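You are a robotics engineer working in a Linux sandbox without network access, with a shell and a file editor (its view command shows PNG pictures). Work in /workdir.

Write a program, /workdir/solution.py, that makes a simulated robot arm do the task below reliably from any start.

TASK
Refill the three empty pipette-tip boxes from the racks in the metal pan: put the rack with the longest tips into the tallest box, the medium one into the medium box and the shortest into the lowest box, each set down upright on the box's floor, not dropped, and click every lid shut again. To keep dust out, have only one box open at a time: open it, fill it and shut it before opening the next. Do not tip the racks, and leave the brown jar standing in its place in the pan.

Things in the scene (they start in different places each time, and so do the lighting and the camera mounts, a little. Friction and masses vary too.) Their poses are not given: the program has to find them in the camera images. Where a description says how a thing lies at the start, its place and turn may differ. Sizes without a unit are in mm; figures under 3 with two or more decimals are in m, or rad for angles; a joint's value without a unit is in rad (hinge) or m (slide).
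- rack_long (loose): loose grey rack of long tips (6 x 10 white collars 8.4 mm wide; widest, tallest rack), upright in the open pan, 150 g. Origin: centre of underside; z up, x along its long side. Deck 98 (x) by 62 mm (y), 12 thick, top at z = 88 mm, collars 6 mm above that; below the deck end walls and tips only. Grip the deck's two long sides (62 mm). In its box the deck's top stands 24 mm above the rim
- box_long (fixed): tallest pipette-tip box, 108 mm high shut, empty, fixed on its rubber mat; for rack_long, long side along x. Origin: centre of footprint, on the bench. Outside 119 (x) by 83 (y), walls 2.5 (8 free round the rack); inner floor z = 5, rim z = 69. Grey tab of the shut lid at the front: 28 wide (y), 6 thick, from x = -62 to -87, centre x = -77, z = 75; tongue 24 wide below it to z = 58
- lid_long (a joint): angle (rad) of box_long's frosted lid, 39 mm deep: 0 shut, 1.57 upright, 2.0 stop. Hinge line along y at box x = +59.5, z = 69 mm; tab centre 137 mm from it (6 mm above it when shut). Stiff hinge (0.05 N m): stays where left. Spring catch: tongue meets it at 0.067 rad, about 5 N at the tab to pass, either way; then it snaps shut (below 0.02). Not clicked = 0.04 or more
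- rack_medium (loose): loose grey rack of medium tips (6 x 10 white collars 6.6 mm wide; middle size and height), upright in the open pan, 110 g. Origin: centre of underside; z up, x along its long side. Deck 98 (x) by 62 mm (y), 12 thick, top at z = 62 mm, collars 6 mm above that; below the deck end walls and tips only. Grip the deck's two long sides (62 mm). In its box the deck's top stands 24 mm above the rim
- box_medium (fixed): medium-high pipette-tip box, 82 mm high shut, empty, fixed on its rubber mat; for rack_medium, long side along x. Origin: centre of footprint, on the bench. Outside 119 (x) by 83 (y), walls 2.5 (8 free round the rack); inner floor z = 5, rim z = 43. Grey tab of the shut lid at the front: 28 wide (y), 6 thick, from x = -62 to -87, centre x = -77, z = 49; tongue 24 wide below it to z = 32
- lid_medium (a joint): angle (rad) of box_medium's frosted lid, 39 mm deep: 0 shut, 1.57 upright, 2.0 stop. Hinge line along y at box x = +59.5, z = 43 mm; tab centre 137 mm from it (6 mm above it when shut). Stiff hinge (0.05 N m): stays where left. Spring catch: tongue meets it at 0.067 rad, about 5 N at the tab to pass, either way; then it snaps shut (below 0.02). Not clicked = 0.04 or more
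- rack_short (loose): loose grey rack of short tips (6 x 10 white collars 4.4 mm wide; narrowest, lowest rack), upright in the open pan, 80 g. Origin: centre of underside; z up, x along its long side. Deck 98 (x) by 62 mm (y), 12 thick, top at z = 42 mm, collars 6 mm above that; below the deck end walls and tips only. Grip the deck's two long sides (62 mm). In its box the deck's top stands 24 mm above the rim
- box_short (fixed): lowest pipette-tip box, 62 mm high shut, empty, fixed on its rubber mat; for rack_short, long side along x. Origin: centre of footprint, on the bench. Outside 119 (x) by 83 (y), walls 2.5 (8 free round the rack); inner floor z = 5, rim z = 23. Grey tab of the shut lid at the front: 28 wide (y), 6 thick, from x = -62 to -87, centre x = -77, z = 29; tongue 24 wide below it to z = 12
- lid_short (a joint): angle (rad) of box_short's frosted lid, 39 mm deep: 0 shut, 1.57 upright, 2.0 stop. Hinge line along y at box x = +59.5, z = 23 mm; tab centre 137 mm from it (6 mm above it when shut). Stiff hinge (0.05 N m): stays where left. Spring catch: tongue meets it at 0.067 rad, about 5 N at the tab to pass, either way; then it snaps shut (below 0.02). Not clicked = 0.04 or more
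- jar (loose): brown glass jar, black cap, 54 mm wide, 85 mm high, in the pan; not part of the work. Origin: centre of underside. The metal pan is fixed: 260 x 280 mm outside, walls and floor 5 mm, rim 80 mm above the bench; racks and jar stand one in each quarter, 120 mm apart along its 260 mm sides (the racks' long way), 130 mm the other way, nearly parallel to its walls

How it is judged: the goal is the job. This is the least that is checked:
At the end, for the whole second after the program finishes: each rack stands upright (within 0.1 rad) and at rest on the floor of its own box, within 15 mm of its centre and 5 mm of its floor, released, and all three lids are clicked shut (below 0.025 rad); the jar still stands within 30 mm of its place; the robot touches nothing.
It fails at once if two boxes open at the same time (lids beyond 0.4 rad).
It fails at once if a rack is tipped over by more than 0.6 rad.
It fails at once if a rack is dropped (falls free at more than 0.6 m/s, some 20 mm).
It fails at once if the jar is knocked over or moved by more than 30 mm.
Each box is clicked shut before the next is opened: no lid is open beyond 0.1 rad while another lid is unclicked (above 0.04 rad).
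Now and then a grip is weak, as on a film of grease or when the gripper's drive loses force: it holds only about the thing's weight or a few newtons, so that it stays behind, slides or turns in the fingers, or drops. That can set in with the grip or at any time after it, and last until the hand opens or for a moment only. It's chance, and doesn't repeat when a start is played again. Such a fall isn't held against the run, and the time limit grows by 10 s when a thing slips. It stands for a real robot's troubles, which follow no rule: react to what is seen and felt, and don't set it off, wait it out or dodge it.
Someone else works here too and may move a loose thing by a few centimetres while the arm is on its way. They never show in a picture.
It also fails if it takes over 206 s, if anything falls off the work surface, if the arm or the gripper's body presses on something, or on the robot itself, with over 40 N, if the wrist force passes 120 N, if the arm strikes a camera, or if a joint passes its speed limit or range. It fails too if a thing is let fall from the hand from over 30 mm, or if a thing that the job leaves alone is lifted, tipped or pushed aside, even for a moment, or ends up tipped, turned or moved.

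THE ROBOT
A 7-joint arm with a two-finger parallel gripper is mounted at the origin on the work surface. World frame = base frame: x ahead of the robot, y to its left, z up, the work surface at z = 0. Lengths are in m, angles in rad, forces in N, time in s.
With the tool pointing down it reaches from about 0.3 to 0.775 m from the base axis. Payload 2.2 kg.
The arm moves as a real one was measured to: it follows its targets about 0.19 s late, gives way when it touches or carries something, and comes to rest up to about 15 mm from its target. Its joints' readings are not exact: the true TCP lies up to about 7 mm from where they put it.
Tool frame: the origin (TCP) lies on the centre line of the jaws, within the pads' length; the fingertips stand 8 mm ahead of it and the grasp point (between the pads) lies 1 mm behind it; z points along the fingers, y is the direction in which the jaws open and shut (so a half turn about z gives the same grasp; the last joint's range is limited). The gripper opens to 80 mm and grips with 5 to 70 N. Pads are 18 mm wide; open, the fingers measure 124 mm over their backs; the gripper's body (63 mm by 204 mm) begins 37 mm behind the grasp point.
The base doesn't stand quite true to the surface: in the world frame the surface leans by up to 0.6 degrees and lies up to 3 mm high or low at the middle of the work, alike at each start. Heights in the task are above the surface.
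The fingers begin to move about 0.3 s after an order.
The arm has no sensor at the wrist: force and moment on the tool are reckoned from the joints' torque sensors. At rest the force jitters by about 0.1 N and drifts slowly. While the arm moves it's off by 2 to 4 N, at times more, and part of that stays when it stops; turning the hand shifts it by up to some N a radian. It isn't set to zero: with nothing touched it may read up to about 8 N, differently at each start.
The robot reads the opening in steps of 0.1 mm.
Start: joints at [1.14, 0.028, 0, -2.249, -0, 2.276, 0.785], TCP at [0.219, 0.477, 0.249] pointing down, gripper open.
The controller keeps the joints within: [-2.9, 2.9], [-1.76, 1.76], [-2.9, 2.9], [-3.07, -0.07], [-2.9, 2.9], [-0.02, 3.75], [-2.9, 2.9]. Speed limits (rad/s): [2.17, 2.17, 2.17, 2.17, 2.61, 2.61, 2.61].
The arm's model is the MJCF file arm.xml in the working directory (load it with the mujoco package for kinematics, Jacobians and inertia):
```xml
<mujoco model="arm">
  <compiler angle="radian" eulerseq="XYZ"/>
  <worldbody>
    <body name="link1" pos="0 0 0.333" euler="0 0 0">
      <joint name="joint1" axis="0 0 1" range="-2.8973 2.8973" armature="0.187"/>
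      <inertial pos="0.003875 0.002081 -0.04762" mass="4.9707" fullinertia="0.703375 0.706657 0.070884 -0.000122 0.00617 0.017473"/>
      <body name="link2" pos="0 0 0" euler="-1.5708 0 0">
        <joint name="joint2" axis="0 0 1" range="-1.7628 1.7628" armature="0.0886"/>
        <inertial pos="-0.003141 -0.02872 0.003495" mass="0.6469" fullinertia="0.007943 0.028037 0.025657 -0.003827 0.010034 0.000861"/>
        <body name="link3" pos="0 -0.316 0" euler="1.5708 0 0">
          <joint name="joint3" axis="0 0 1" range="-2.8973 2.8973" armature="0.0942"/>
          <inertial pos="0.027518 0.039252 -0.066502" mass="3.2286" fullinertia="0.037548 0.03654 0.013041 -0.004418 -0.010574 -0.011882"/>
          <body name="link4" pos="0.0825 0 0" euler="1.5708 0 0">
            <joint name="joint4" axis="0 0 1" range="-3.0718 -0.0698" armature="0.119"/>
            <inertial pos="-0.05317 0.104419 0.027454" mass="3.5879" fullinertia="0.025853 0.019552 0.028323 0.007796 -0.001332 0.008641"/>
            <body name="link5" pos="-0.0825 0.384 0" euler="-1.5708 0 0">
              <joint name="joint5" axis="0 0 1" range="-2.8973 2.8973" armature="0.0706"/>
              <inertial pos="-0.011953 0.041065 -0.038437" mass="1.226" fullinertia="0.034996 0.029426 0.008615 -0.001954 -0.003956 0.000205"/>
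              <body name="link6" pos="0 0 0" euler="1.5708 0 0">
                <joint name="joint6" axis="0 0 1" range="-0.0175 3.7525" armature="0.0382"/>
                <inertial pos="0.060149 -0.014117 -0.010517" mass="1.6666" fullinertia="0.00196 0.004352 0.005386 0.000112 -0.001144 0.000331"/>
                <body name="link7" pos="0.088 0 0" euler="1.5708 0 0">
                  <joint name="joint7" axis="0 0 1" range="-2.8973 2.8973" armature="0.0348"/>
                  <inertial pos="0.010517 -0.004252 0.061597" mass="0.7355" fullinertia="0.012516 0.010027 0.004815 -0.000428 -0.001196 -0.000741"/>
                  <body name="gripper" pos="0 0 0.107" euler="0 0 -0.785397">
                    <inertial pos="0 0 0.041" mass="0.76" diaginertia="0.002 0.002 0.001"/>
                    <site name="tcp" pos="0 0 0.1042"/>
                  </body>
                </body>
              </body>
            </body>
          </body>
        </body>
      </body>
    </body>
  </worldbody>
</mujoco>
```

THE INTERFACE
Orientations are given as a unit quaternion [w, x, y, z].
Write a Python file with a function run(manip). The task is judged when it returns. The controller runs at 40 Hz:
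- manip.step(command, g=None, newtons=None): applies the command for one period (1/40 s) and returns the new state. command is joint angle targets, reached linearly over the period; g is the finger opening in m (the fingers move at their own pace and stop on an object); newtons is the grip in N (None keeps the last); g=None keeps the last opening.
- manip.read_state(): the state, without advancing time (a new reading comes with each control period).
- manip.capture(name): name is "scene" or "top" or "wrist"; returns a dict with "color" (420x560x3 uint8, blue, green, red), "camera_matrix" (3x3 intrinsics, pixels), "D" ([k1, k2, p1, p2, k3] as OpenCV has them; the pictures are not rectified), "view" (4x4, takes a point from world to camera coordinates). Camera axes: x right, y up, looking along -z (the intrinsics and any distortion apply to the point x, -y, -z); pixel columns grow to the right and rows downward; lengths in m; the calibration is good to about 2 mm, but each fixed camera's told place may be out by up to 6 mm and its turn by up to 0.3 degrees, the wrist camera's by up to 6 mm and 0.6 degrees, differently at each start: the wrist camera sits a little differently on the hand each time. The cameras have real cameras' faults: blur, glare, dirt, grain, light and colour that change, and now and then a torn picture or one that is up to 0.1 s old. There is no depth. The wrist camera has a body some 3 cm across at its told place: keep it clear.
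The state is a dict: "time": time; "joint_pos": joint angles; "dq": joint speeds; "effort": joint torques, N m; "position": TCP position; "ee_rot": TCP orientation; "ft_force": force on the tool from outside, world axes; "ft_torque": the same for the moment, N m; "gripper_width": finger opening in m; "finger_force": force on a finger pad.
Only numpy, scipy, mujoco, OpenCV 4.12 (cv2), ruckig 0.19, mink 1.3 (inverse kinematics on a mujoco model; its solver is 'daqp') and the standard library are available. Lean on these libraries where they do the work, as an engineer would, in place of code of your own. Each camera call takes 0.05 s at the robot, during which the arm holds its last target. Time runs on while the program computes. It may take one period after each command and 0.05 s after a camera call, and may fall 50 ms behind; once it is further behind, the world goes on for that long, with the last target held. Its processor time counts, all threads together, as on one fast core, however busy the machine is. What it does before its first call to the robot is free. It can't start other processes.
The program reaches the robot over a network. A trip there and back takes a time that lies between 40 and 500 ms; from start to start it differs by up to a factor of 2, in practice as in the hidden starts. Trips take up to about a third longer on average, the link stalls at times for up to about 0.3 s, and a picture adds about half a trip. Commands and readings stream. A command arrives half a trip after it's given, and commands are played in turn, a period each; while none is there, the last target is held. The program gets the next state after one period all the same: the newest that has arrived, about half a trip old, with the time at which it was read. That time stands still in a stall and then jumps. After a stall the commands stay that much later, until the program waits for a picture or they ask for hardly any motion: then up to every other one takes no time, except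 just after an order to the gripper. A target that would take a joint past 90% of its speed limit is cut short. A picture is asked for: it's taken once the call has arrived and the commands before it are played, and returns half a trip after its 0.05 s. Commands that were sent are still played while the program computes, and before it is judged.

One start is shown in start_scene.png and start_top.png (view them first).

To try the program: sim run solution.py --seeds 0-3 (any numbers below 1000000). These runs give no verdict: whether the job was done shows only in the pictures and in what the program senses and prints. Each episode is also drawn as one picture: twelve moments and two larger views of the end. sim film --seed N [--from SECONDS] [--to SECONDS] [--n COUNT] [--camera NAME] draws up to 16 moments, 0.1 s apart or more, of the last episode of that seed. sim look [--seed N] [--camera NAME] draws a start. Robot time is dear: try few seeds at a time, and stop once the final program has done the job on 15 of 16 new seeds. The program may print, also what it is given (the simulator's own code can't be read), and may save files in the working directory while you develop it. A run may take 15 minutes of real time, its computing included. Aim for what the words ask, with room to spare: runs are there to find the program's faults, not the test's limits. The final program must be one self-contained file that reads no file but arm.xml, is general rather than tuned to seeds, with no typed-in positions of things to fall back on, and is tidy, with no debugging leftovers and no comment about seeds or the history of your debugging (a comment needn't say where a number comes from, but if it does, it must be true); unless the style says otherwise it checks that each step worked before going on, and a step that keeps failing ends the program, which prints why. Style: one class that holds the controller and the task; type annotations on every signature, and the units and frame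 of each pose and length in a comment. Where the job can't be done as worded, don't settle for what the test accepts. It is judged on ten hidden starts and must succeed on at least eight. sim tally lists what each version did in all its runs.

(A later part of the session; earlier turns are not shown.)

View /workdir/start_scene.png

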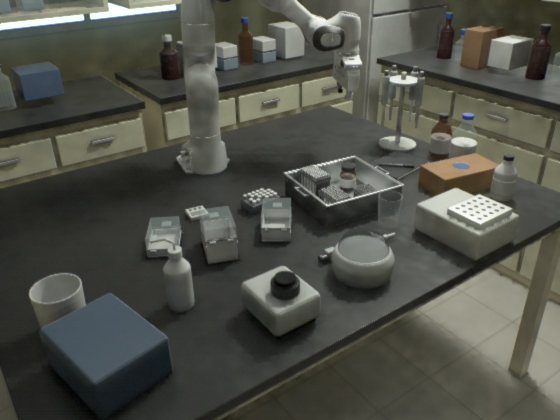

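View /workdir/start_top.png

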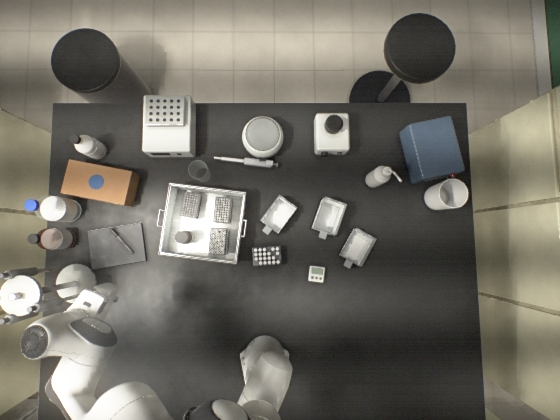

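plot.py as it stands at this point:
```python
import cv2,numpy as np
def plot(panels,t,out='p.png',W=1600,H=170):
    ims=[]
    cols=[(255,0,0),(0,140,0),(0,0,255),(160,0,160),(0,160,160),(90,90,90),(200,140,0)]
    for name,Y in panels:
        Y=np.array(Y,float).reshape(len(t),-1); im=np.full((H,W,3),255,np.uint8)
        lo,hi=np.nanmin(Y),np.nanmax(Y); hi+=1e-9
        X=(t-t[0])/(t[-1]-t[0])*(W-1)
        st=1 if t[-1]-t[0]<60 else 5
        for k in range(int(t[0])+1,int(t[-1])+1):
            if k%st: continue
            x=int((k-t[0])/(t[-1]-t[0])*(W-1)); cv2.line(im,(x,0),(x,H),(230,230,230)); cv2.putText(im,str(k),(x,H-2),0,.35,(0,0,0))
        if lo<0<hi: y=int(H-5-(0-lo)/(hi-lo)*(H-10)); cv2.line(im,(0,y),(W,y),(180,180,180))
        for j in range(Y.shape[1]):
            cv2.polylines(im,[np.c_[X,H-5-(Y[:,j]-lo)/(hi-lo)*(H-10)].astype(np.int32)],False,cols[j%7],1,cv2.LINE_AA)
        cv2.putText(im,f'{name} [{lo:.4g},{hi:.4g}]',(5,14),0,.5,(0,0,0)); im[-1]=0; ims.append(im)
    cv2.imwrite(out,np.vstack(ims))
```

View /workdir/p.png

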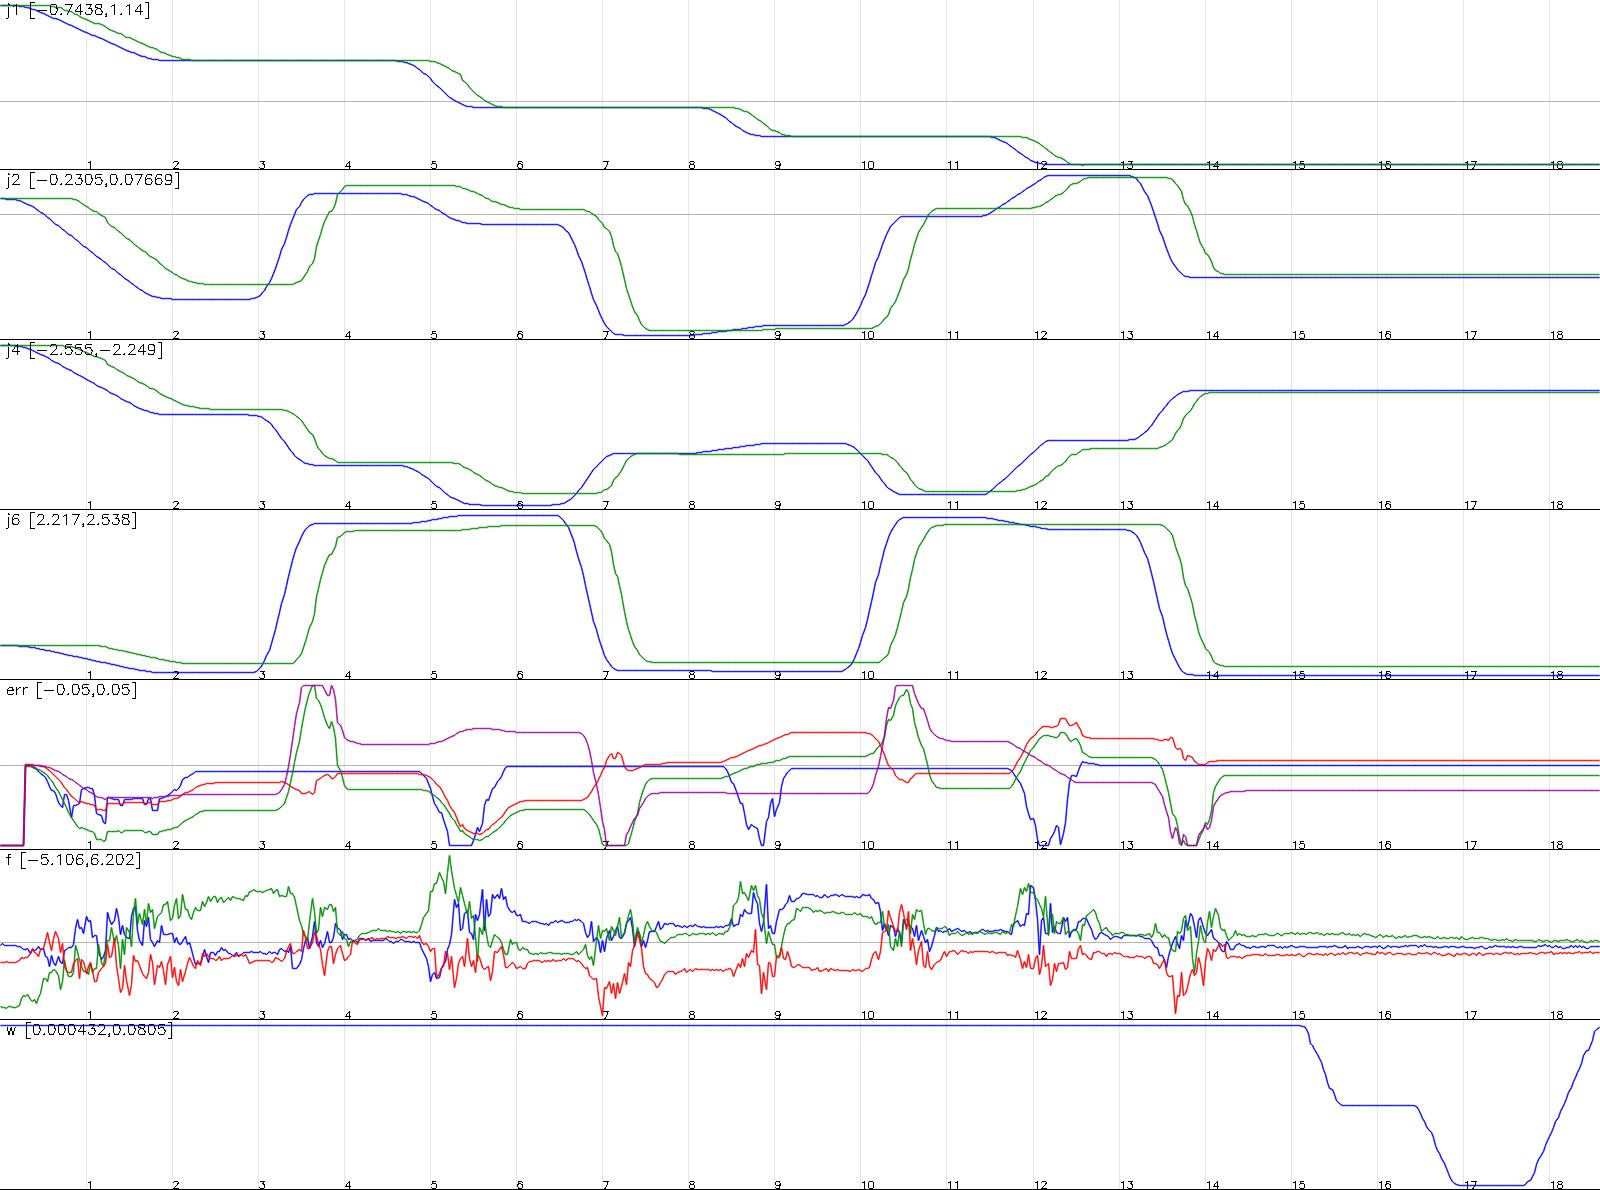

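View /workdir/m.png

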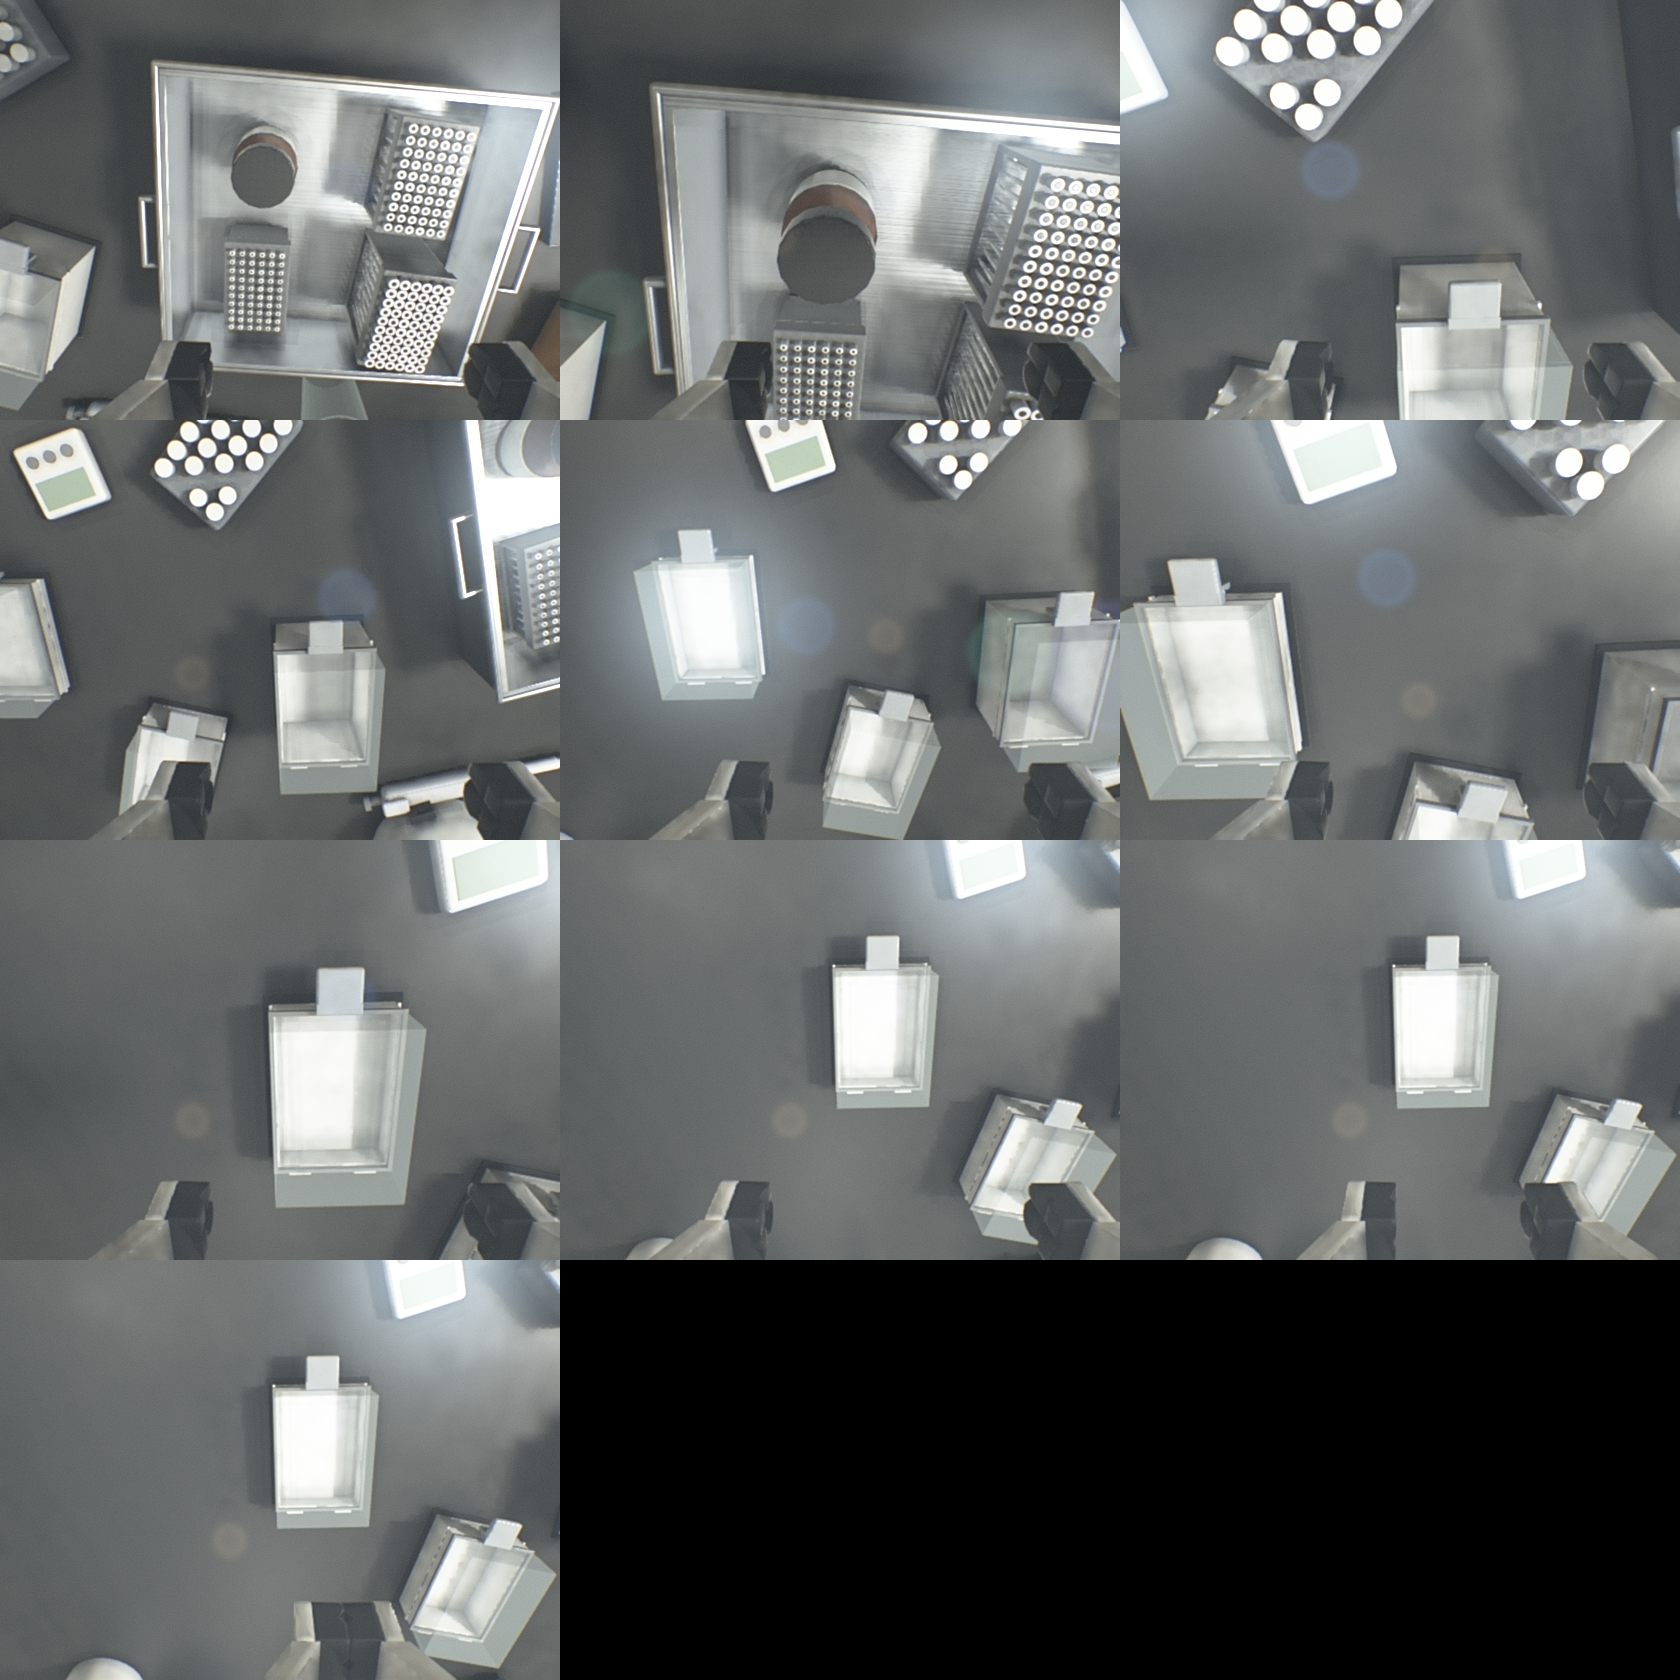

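```bash
cd /workdir; cat > id1.py <<'E'
import pickle,glob,numpy as np,mujoco
from plot import plot
np.set_printoptions(precision=2,suppress=True,linewidth=160)
m=mujoco.MjModel.from_xml_path('arm.xml');d=mujoco.MjData(m)
def K(q,off=0.1042):
    d.qpos[:]=q;mujoco.mj_forward(m,d);J=np.zeros((6,7))
    p=d.site_xpos[0]-d.site_xmat[0].reshape(3,3)[:,2]*off
    mujoco.mj_jac(m,d,J[:3],J[3:],p,m.nbody-1)
    return np.diag([40,30,50,25,35,25,10.])+J.T@np.diag([750,750,750,15,15,15.])@J
log,_=pickle.load(open(glob.glob('data/e1_2873*')[0],'rb'))
c=np.array([l[0] for l in log]);q=np.array([l[1]['joint_pos'] for l in log])
for off in (0,0.1042):
  print(off)
  for t in (2.7,4.5,6.3,8,9.7,11.2,13,15):
    i=int(t/.025); print(K(q[i],off)@(c[i]-q[i]), np.sign(q[i]-q[i-60]))
E
python id1.py
```

```text
0
[-0.1  -3.09  0.21  0.18 -0.18 -1.04 -0.39] [-1. -1. -1. -1. -1. -1. -1.]
[-0.08 -3.35  0.22  2.89 -0.19  1.46 -0.37] [ 1.  1.  1. -1.  1.  1. -1.]
[ 0.65 -3.05  0.9   0.87  0.01  0.98 -0.09] [-1. -1. -1. -1. -1.  1. -1.]
[ 0.6  -1.07  0.83  0.21  0.08 -0.74 -0.09] [ 1. -1. -1.  1.  1. -1. -1.]
[ 0.36 -1.55  0.63  3.05 -0.1   0.38 -0.38] [-1.  1.  1.  1. -1.  1. -1.]
[ 0.4  -3.18  0.68  2.9  -0.16  1.56 -0.37] [-1.  1. -1. -1.  1.  1. -1.]
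[ 0.38 -1.58  0.5   2.98 -0.14  0.69 -0.32] [-1.  1.  1.  1.  1. -1. -1.]
[ 0.37 -1.15  0.48  0.47 -0.08 -0.59 -0.32] [-1. -1.  1.  1. -1. -1. -1.]
0.1042
[-0.09 -3.59  0.22  0.72 -0.15 -0.52 -0.39] [-1. -1. -1. -1. -1. -1. -1.]
[-0.09 -3.06  0.22  2.05 -0.17  1.08 -0.37] [ 1.  1.  1. -1.  1.  1. -1.]
[ 0.65 -3.09  0.9   0.27 -0.07  0.92 -0.09] [-1. -1. -1. -1. -1.  1. -1.]
[ 0.63 -1.24  0.89  0.57 -0.02 -0.49 -0.09] [ 1. -1. -1.  1.  1. -1. -1.]
[ 0.39 -1.25  0.67  2.85 -0.14  0.13 -0.38] [-1.  1.  1.  1. -1.  1. -1.]
[ 0.4  -2.86  0.68  1.99 -0.19  1.14 -0.37] [-1.  1. -1. -1.  1.  1. -1.]
[ 0.38 -1.2   0.49  2.59 -0.16  0.31 -0.32] [-1.  1.  1.  1.  1. -1. -1.]
[ 0.38 -1.27  0.49  0.76 -0.11 -0.39 -0.32] [-1. -1.  1.  1. -1. -1. -1.]
```

```bash
cd /workdir; cat > ex2_body.py <<'E'
def run(manip):
    import os
    a=Arm(manip); rng=np.random.default_rng(0)
    a.snap('top');a.snap('scene');a.snap('wrist')
    for p in [(0.47,0.22,0.3),(0.62,-0.1,0.3),(0.36,-0.3,0.28)]:
        q=a.ik(p,np.pi+np.arctan2(p[1],p[0])-0.3); a.movej(q); a.hold(0.8); a.snap('wrist')
        for k in range(3):
            for _ in range(3):
                a.movej(q+rng.uniform(-1,1,7)*[.1,.08,.1,.1,.15,.15,.2],v=0.1*(k+1),a=0.4*(k+1))
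            a.hold(0.7); a.snap('wrist')
    pickle.dump((a.log,a.pics),open(f'data/e2_{os.getpid()}.pkl','wb'))
E
cat core.py ex2_body.py > ex2.py; time sim run ex2.py --seeds 5; ls data
```

```text
seed 5: ran (50.09 s, 0.07 s of it while the program computed)
  peaks (forces smoothed over 0.04 s; joint_speed as a share of its limit): {'wrist_N': 2.84, 'joint_speed': 0.69}
seed 5 drawn, picture: /workdir/pics/film_6_5.png
1 run
e1_2871_-58027.pkl
e1_2872_-69304.pkl
e1_2873_-36515.pkl
e2_6566.pkl

real	0m50.334s
user	0m0.026s
sys	0m0.013s
```

```bash
cd /workdir; cat > id2.py <<'E'
import pickle,glob,numpy as np,mujoco
from plot import plot
from scipy.optimize import least_squares
from scipy.ndimage import median_filter,gaussian_filter1d
np.set_printoptions(precision=3,suppress=True,linewidth=160)
m=mujoco.MjModel.from_xml_path('arm.xml');d=mujoco.MjData(m)
log,_=pickle.load(open(glob.glob('data/e2_*')[0],'rb'))
c=np.array([l[0] for l in log]);q=np.array([l[1]['joint_pos'] for l in log]);t=np.array([l[1]['time'] for l in log]);dq=np.array([l[1]['dq'] for l in log])
i=np.arange(len(t)); T=median_filter(t-i*.025,41)+i*.025
def jac(q):
    d.qpos[:]=q;mujoco.mj_forward(m,d);J=np.zeros((6,7));mujoco.mj_jacSite(m,d,J[:3],J[3:],0)
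    M=np.zeros((7,7)); mujoco.mj_fullM(m,d,M) if False else None
    return J,d.site_xmat[0].reshape(3,3)[:,2].copy(),d.qfrc_bias.copy()
JJ=[jac(x) for x in q];J=np.array([j[0] for j in JJ]);Z=np.array([j[1] for j in JJ]);G=np.array([j[2] for j in JJ])
v=gaussian_filter1d(dq,1.5,axis=0); acc=np.gradient(v,axis=0)/.025
mask=(np.abs(v)>0.025)&(np.abs(v).max(1)<0.35)[:,None]&(np.abs(acc).max(1)<0.5)[:,None]
Kq0=np.array([40,30,50,25,35,25,10.])
def model(x,free):
    tau,off,kr=x[:3]; Kq=Kq0*np.exp(x[3:10]*free)
    e=np.stack([np.interp(t-tau,T,c[:,j]) for j in range(7)],1)-q
    Jv=J[:,:3]+np.cross(J[:,3:].transpose(0,2,1),-off*Z[:,None]).transpose(0,2,1)
    K=np.diag(Kq)+750*Jv.transpose(0,2,1)@Jv+kr*J[:,3:].transpose(0,2,1)@J[:,3:]
    tq=np.einsum('nij,nj->ni',K,e)
    Dx=np.einsum('nji,njk,nk->ni',Jv,Jv,v); Dr=np.einsum('nji,njk,nk->ni',J[:,3:],J[:,3:],v)
    r=tq-x[10:17]*np.sign(v)-x[17:24]-x[24:31]*v-x[31]*Dx-x[32]*Dr-x[33]*J[:,2]
    return r,tq
for free in (0,1):
    x=np.zeros(34);x[:3]=.2,.1,15
    s=least_squares(lambda x:np.r_[model(x,free)[0][mask],x[3:10]*.3],x,loss='soft_l1',f_scale=.1);x=s.x
    r,tq=model(x,free)
    print(x[:3],'Kq',Kq0*np.exp(x[3:10]*free),'\nf',x[10:17],'\nb',x[17:24],'\nD',x[24:31],x[31:],'\nrms',[r[mask[:,j],j].std().round(3) for j in range(7)])
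    if not free: plot([(f'j{j+1}',np.c_[tq[:,j].clip(-5,5),np.where(mask[:,j],r[:,j],0),v[:,j].clip(-.3,.3)*3]) for j in range(7)],T)
E
python id2.py
```

View /workdir/p.png

```text
[  0.329   0.191 -13.9  ] Kq [40. 30. 50. 25. 35. 25. 10.] 
f [ 2.187  1.4    0.86   0.548  0.449  0.339 -0.014] 
b [-0.91   0.576 -0.38  -1.209  0.001 -0.218  0.025] 
D [-13.609   9.552  -2.883   7.963   0.45   -0.11    1.343] [18.989 -1.298  4.335] 
rms [np.float64(0.84), np.float64(1.115), np.float64(0.953), np.float64(1.284), np.float64(0.128), np.float64(0.151), np.float64(0.099)]
[  0.367   0.202 -17.89 ] Kq [ 0.501  1.484  0.999  1.517 10.448 23.534 15.147] 
f [ 1.454  0.821  0.501  0.403 -0.086  0.229  0.02 ] 
b [-0.677  0.496 -0.279 -0.828  0.014 -0.161  0.022] 
D [-15.26    8.456  -6.857   1.626   1.353  -0.383   1.198] [ 9.308 -0.997  3.536] 
rms [np.float64(0.867), np.float64(0.916), np.float64(0.9), np.float64(1.113), np.float64(0.119), np.float64(0.101), np.float64(0.122)]
```

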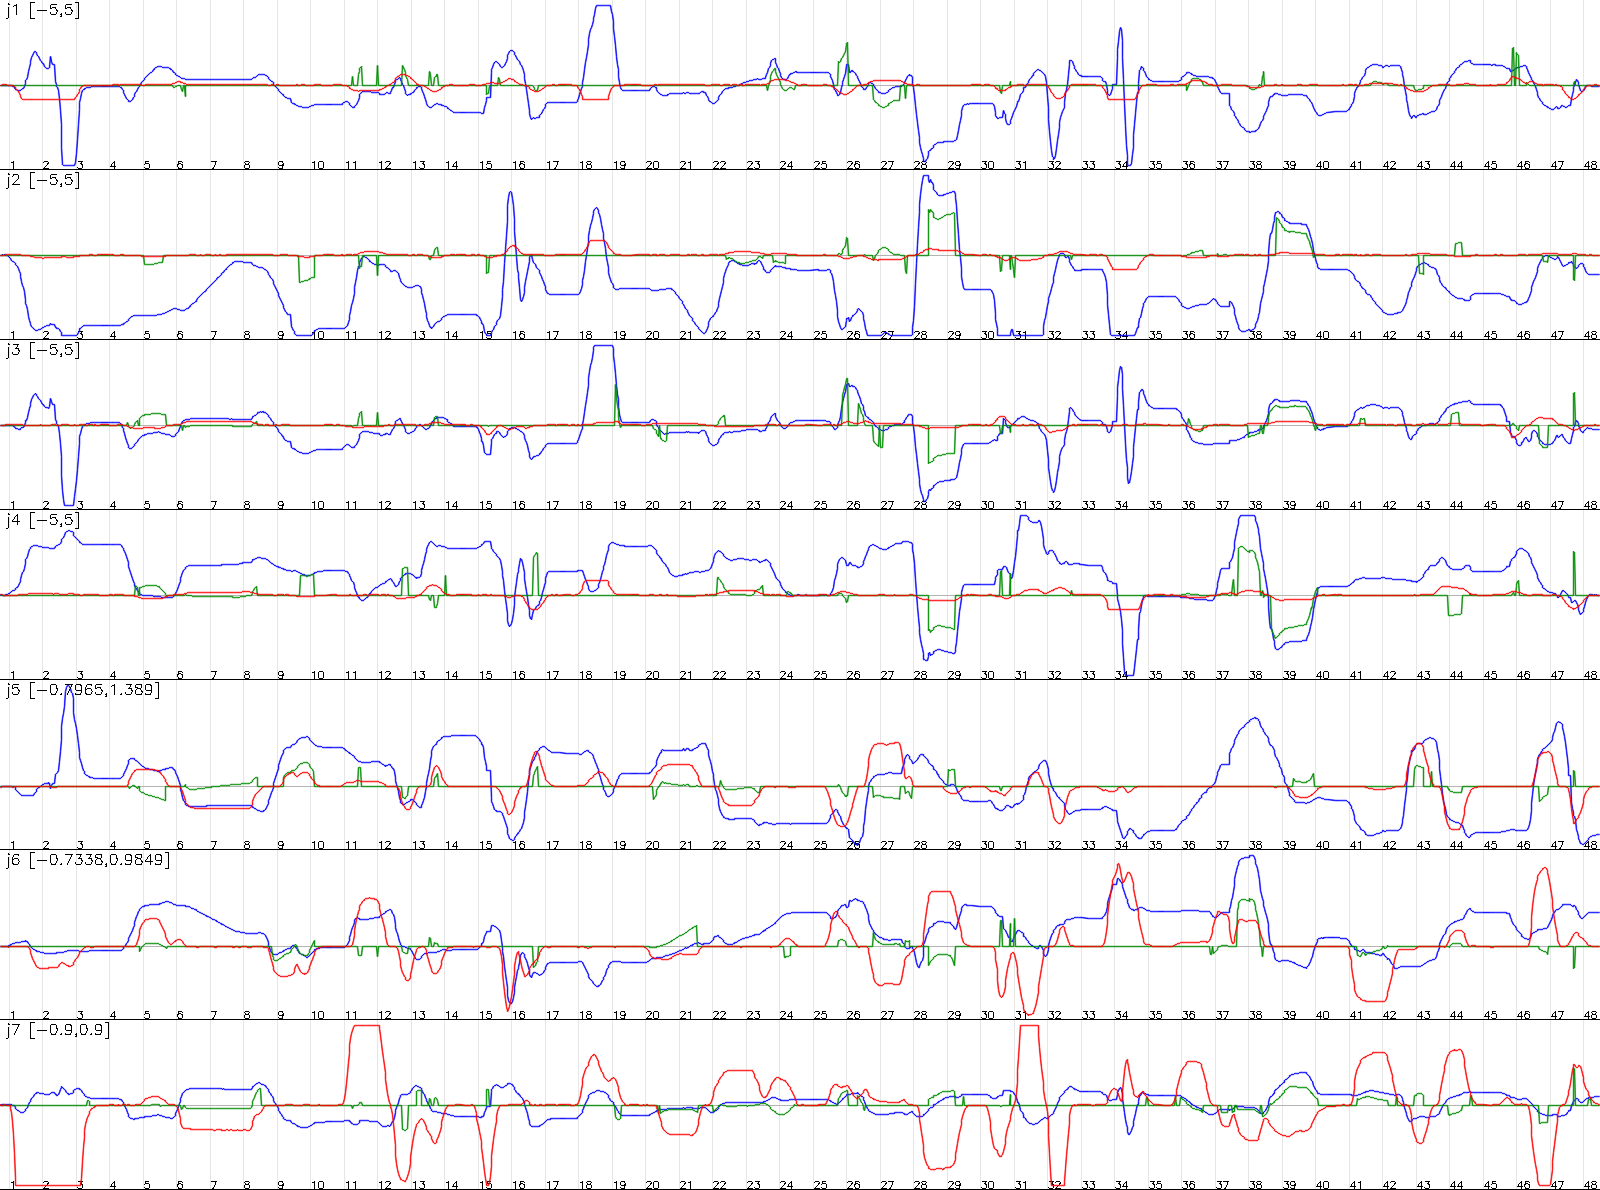

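```bash
cd /workdir; cat > id3.py <<'E'
exec(open('id2.py').read().split('v=gaussian')[0])
tau=0.3
e=np.stack([np.interp(t-tau,T,c[:,j]) for j in range(7)],1)-q
vc=np.gradient(c,axis=0)/.025
plot([(f'j{j+1}',np.c_[e[:,j].clip(-.05,.05),dq[:,j].clip(-.25,.25)*.2,vc[:,j].clip(-.25,.25)*.2]) for j in range(7)]+[('t',(t-T))],T,H=160,W=1900)
E
python id3.py
```

View /workdir/p.png

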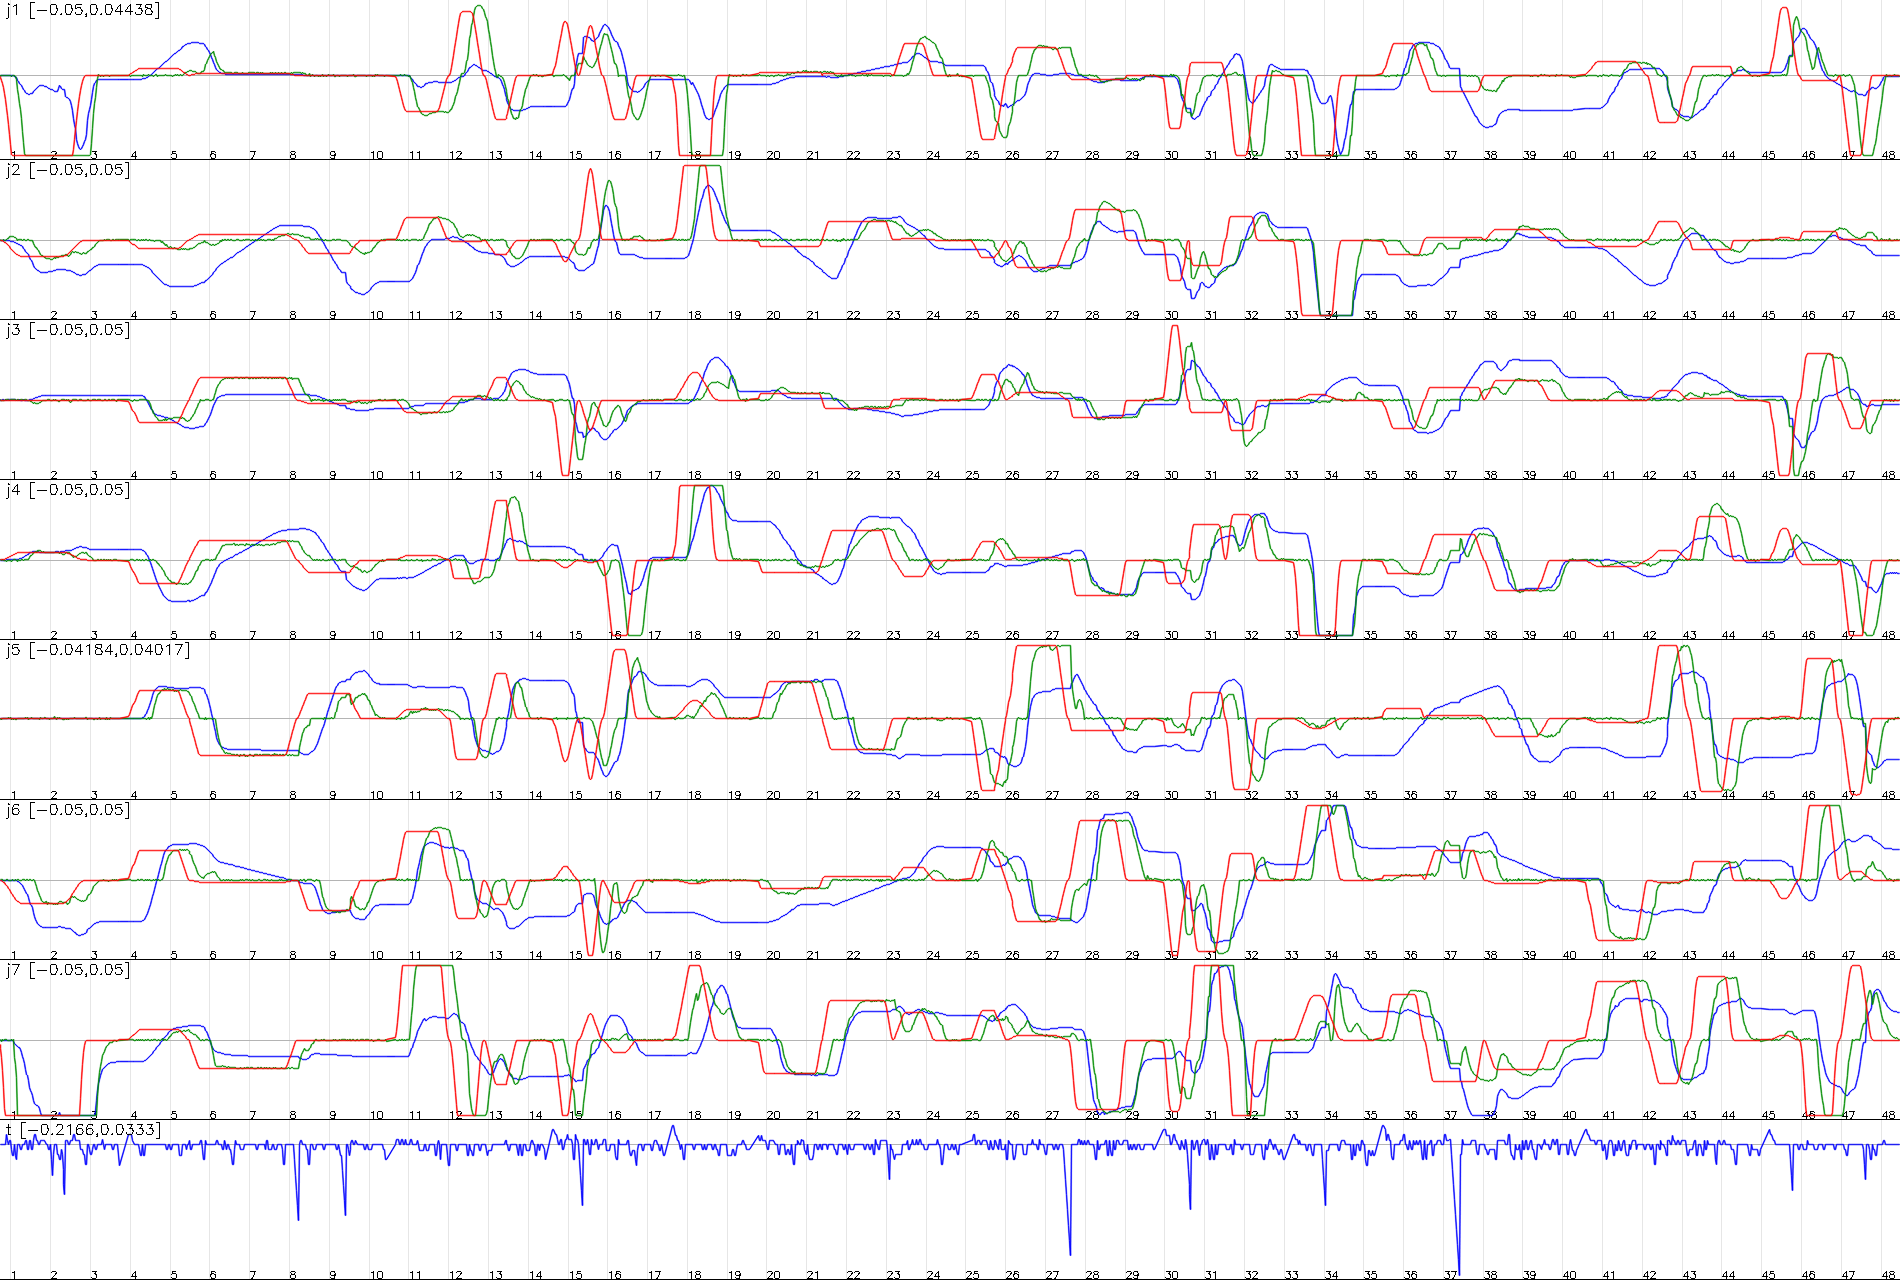

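```bash
cd /workdir; cat > id4.py <<'E'
exec(open('id2.py').read().split('v=gaussian')[0])
import sys
Kq0=np.array([40,30,50,25,35,25,10.])
tg=np.arange(t[0],t[-1],.025); N=len(tg)
ut,ui=np.unique(t,return_index=True)
qg=np.stack([np.interp(tg,ut,q[ui,j]) for j in range(7)],1); idx=np.searchsorted(t,tg).clip(0,len(t)-1)
Jg,Zg,Gg=J[idx],Z[idx],G[idx]
vg=np.abs(np.gradient(qg,axis=0)/.025); w=1/(1+gaussian_filter1d(vg,4,axis=0)/.05)
def sim(X):
    B=len(X); tau,off,kr,Td,fz=X[:,:5].T; Kq=Kq0*np.exp(X[:,5:12]); f=np.abs(X[:,12:19]); b=X[:,19:26]; gl=X[:,26]
    C=np.stack([np.stack([np.interp(tg-ta,T,c[:,j]) for j in range(7)],1) for ta in tau],1)
    x=np.tile(qg[0],(B,1)); out=np.zeros((N,B,7)); dx=np.zeros((B,7))
    for n in range(N):
        Jv=Jg[n,:3][None]+off[:,None,None]*np.cross(Jg[n,3:].T,-Zg[n]).T[None]
        K=Kq[:,:,None]*np.eye(7)+750*Jv.transpose(0,2,1)@Jv+kr[:,None,None]*(Jg[n,3:].T@Jg[n,3:])
        A=K*(1+Td/.025)[:,None,None]; r=np.einsum('bij,bj->bi',K,C[n]-x)-b-fz[:,None]*Jg[n,2]
        ff=f+gl[:,None]*np.abs(Gg[n])
        for it in range(5):
            for j in range(7):
                u=r[:,j]-(A[:,j]*dx).sum(1)+A[:,j,j]*dx[:,j]
                dx[:,j]=(u-u.clip(-ff[:,j],ff[:,j]))/A[:,j,j]
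        x=x+dx; out[n]=x
    return out
x0=np.r_[.25,.1,15,.09,3,np.zeros(7),.7,.9,.7,.9,.6,.5,.3,np.zeros(7),0]
h=np.r_[.005,.003,.3,.003,.05,np.ones(7)*.02,np.ones(14)*.02,.001]
def res(X):
    o=((sim(X)-qg[:,None])*w[:,None]).transpose(1,0,2).reshape(len(X),-1)
    return np.c_[o,X[:,5:12]*.01,X[:,19:26]*.01]
def jacf(x):
    r=res(np.vstack([x,x+np.diag(h)])); return ((r[1:]-r[0])/h[:,None]).T
s=least_squares(lambda x:res(x[None])[0],x0,jacf,x_scale=h,loss='soft_l1',f_scale=.002,max_nfev=20);x=s.x
print(x[:5],'\nKq',Kq0*np.exp(x[5:12]),'\nf',x[12:19],'\nb',x[19:26],x[26])
r=sim(x[None])[:,0]-qg; print((r*w).std(0)*1e3)
plot([(f'j{j+1}',r[:,j].clip(-.02,.02)) for j in range(7)]+[('xyz',np.einsum('nij,nj->ni',Jg[:,:3],r).clip(-.01,.01))],tg,H=130)
E
time OMP_NUM_THREADS=1 python id4.py
```

View /workdir/p.png

```text
[ 0.262  0.127 21.598  0.085  6.327] 
Kq [13.822 16.208 53.193 38.362 54.372 39.909 16.819] 
f [0.513 0.539 0.646 0.519 1.287 1.014 0.503] 
b [-0.132  0.808 -0.167 -1.032 -0.046 -0.195 -0.052] 0.02540062146744899
[2.339 2.109 2.114 1.479 1.104 1.43  2.196]

real	0m52.446s
user	0m52.299s
sys	0m0.124s
```

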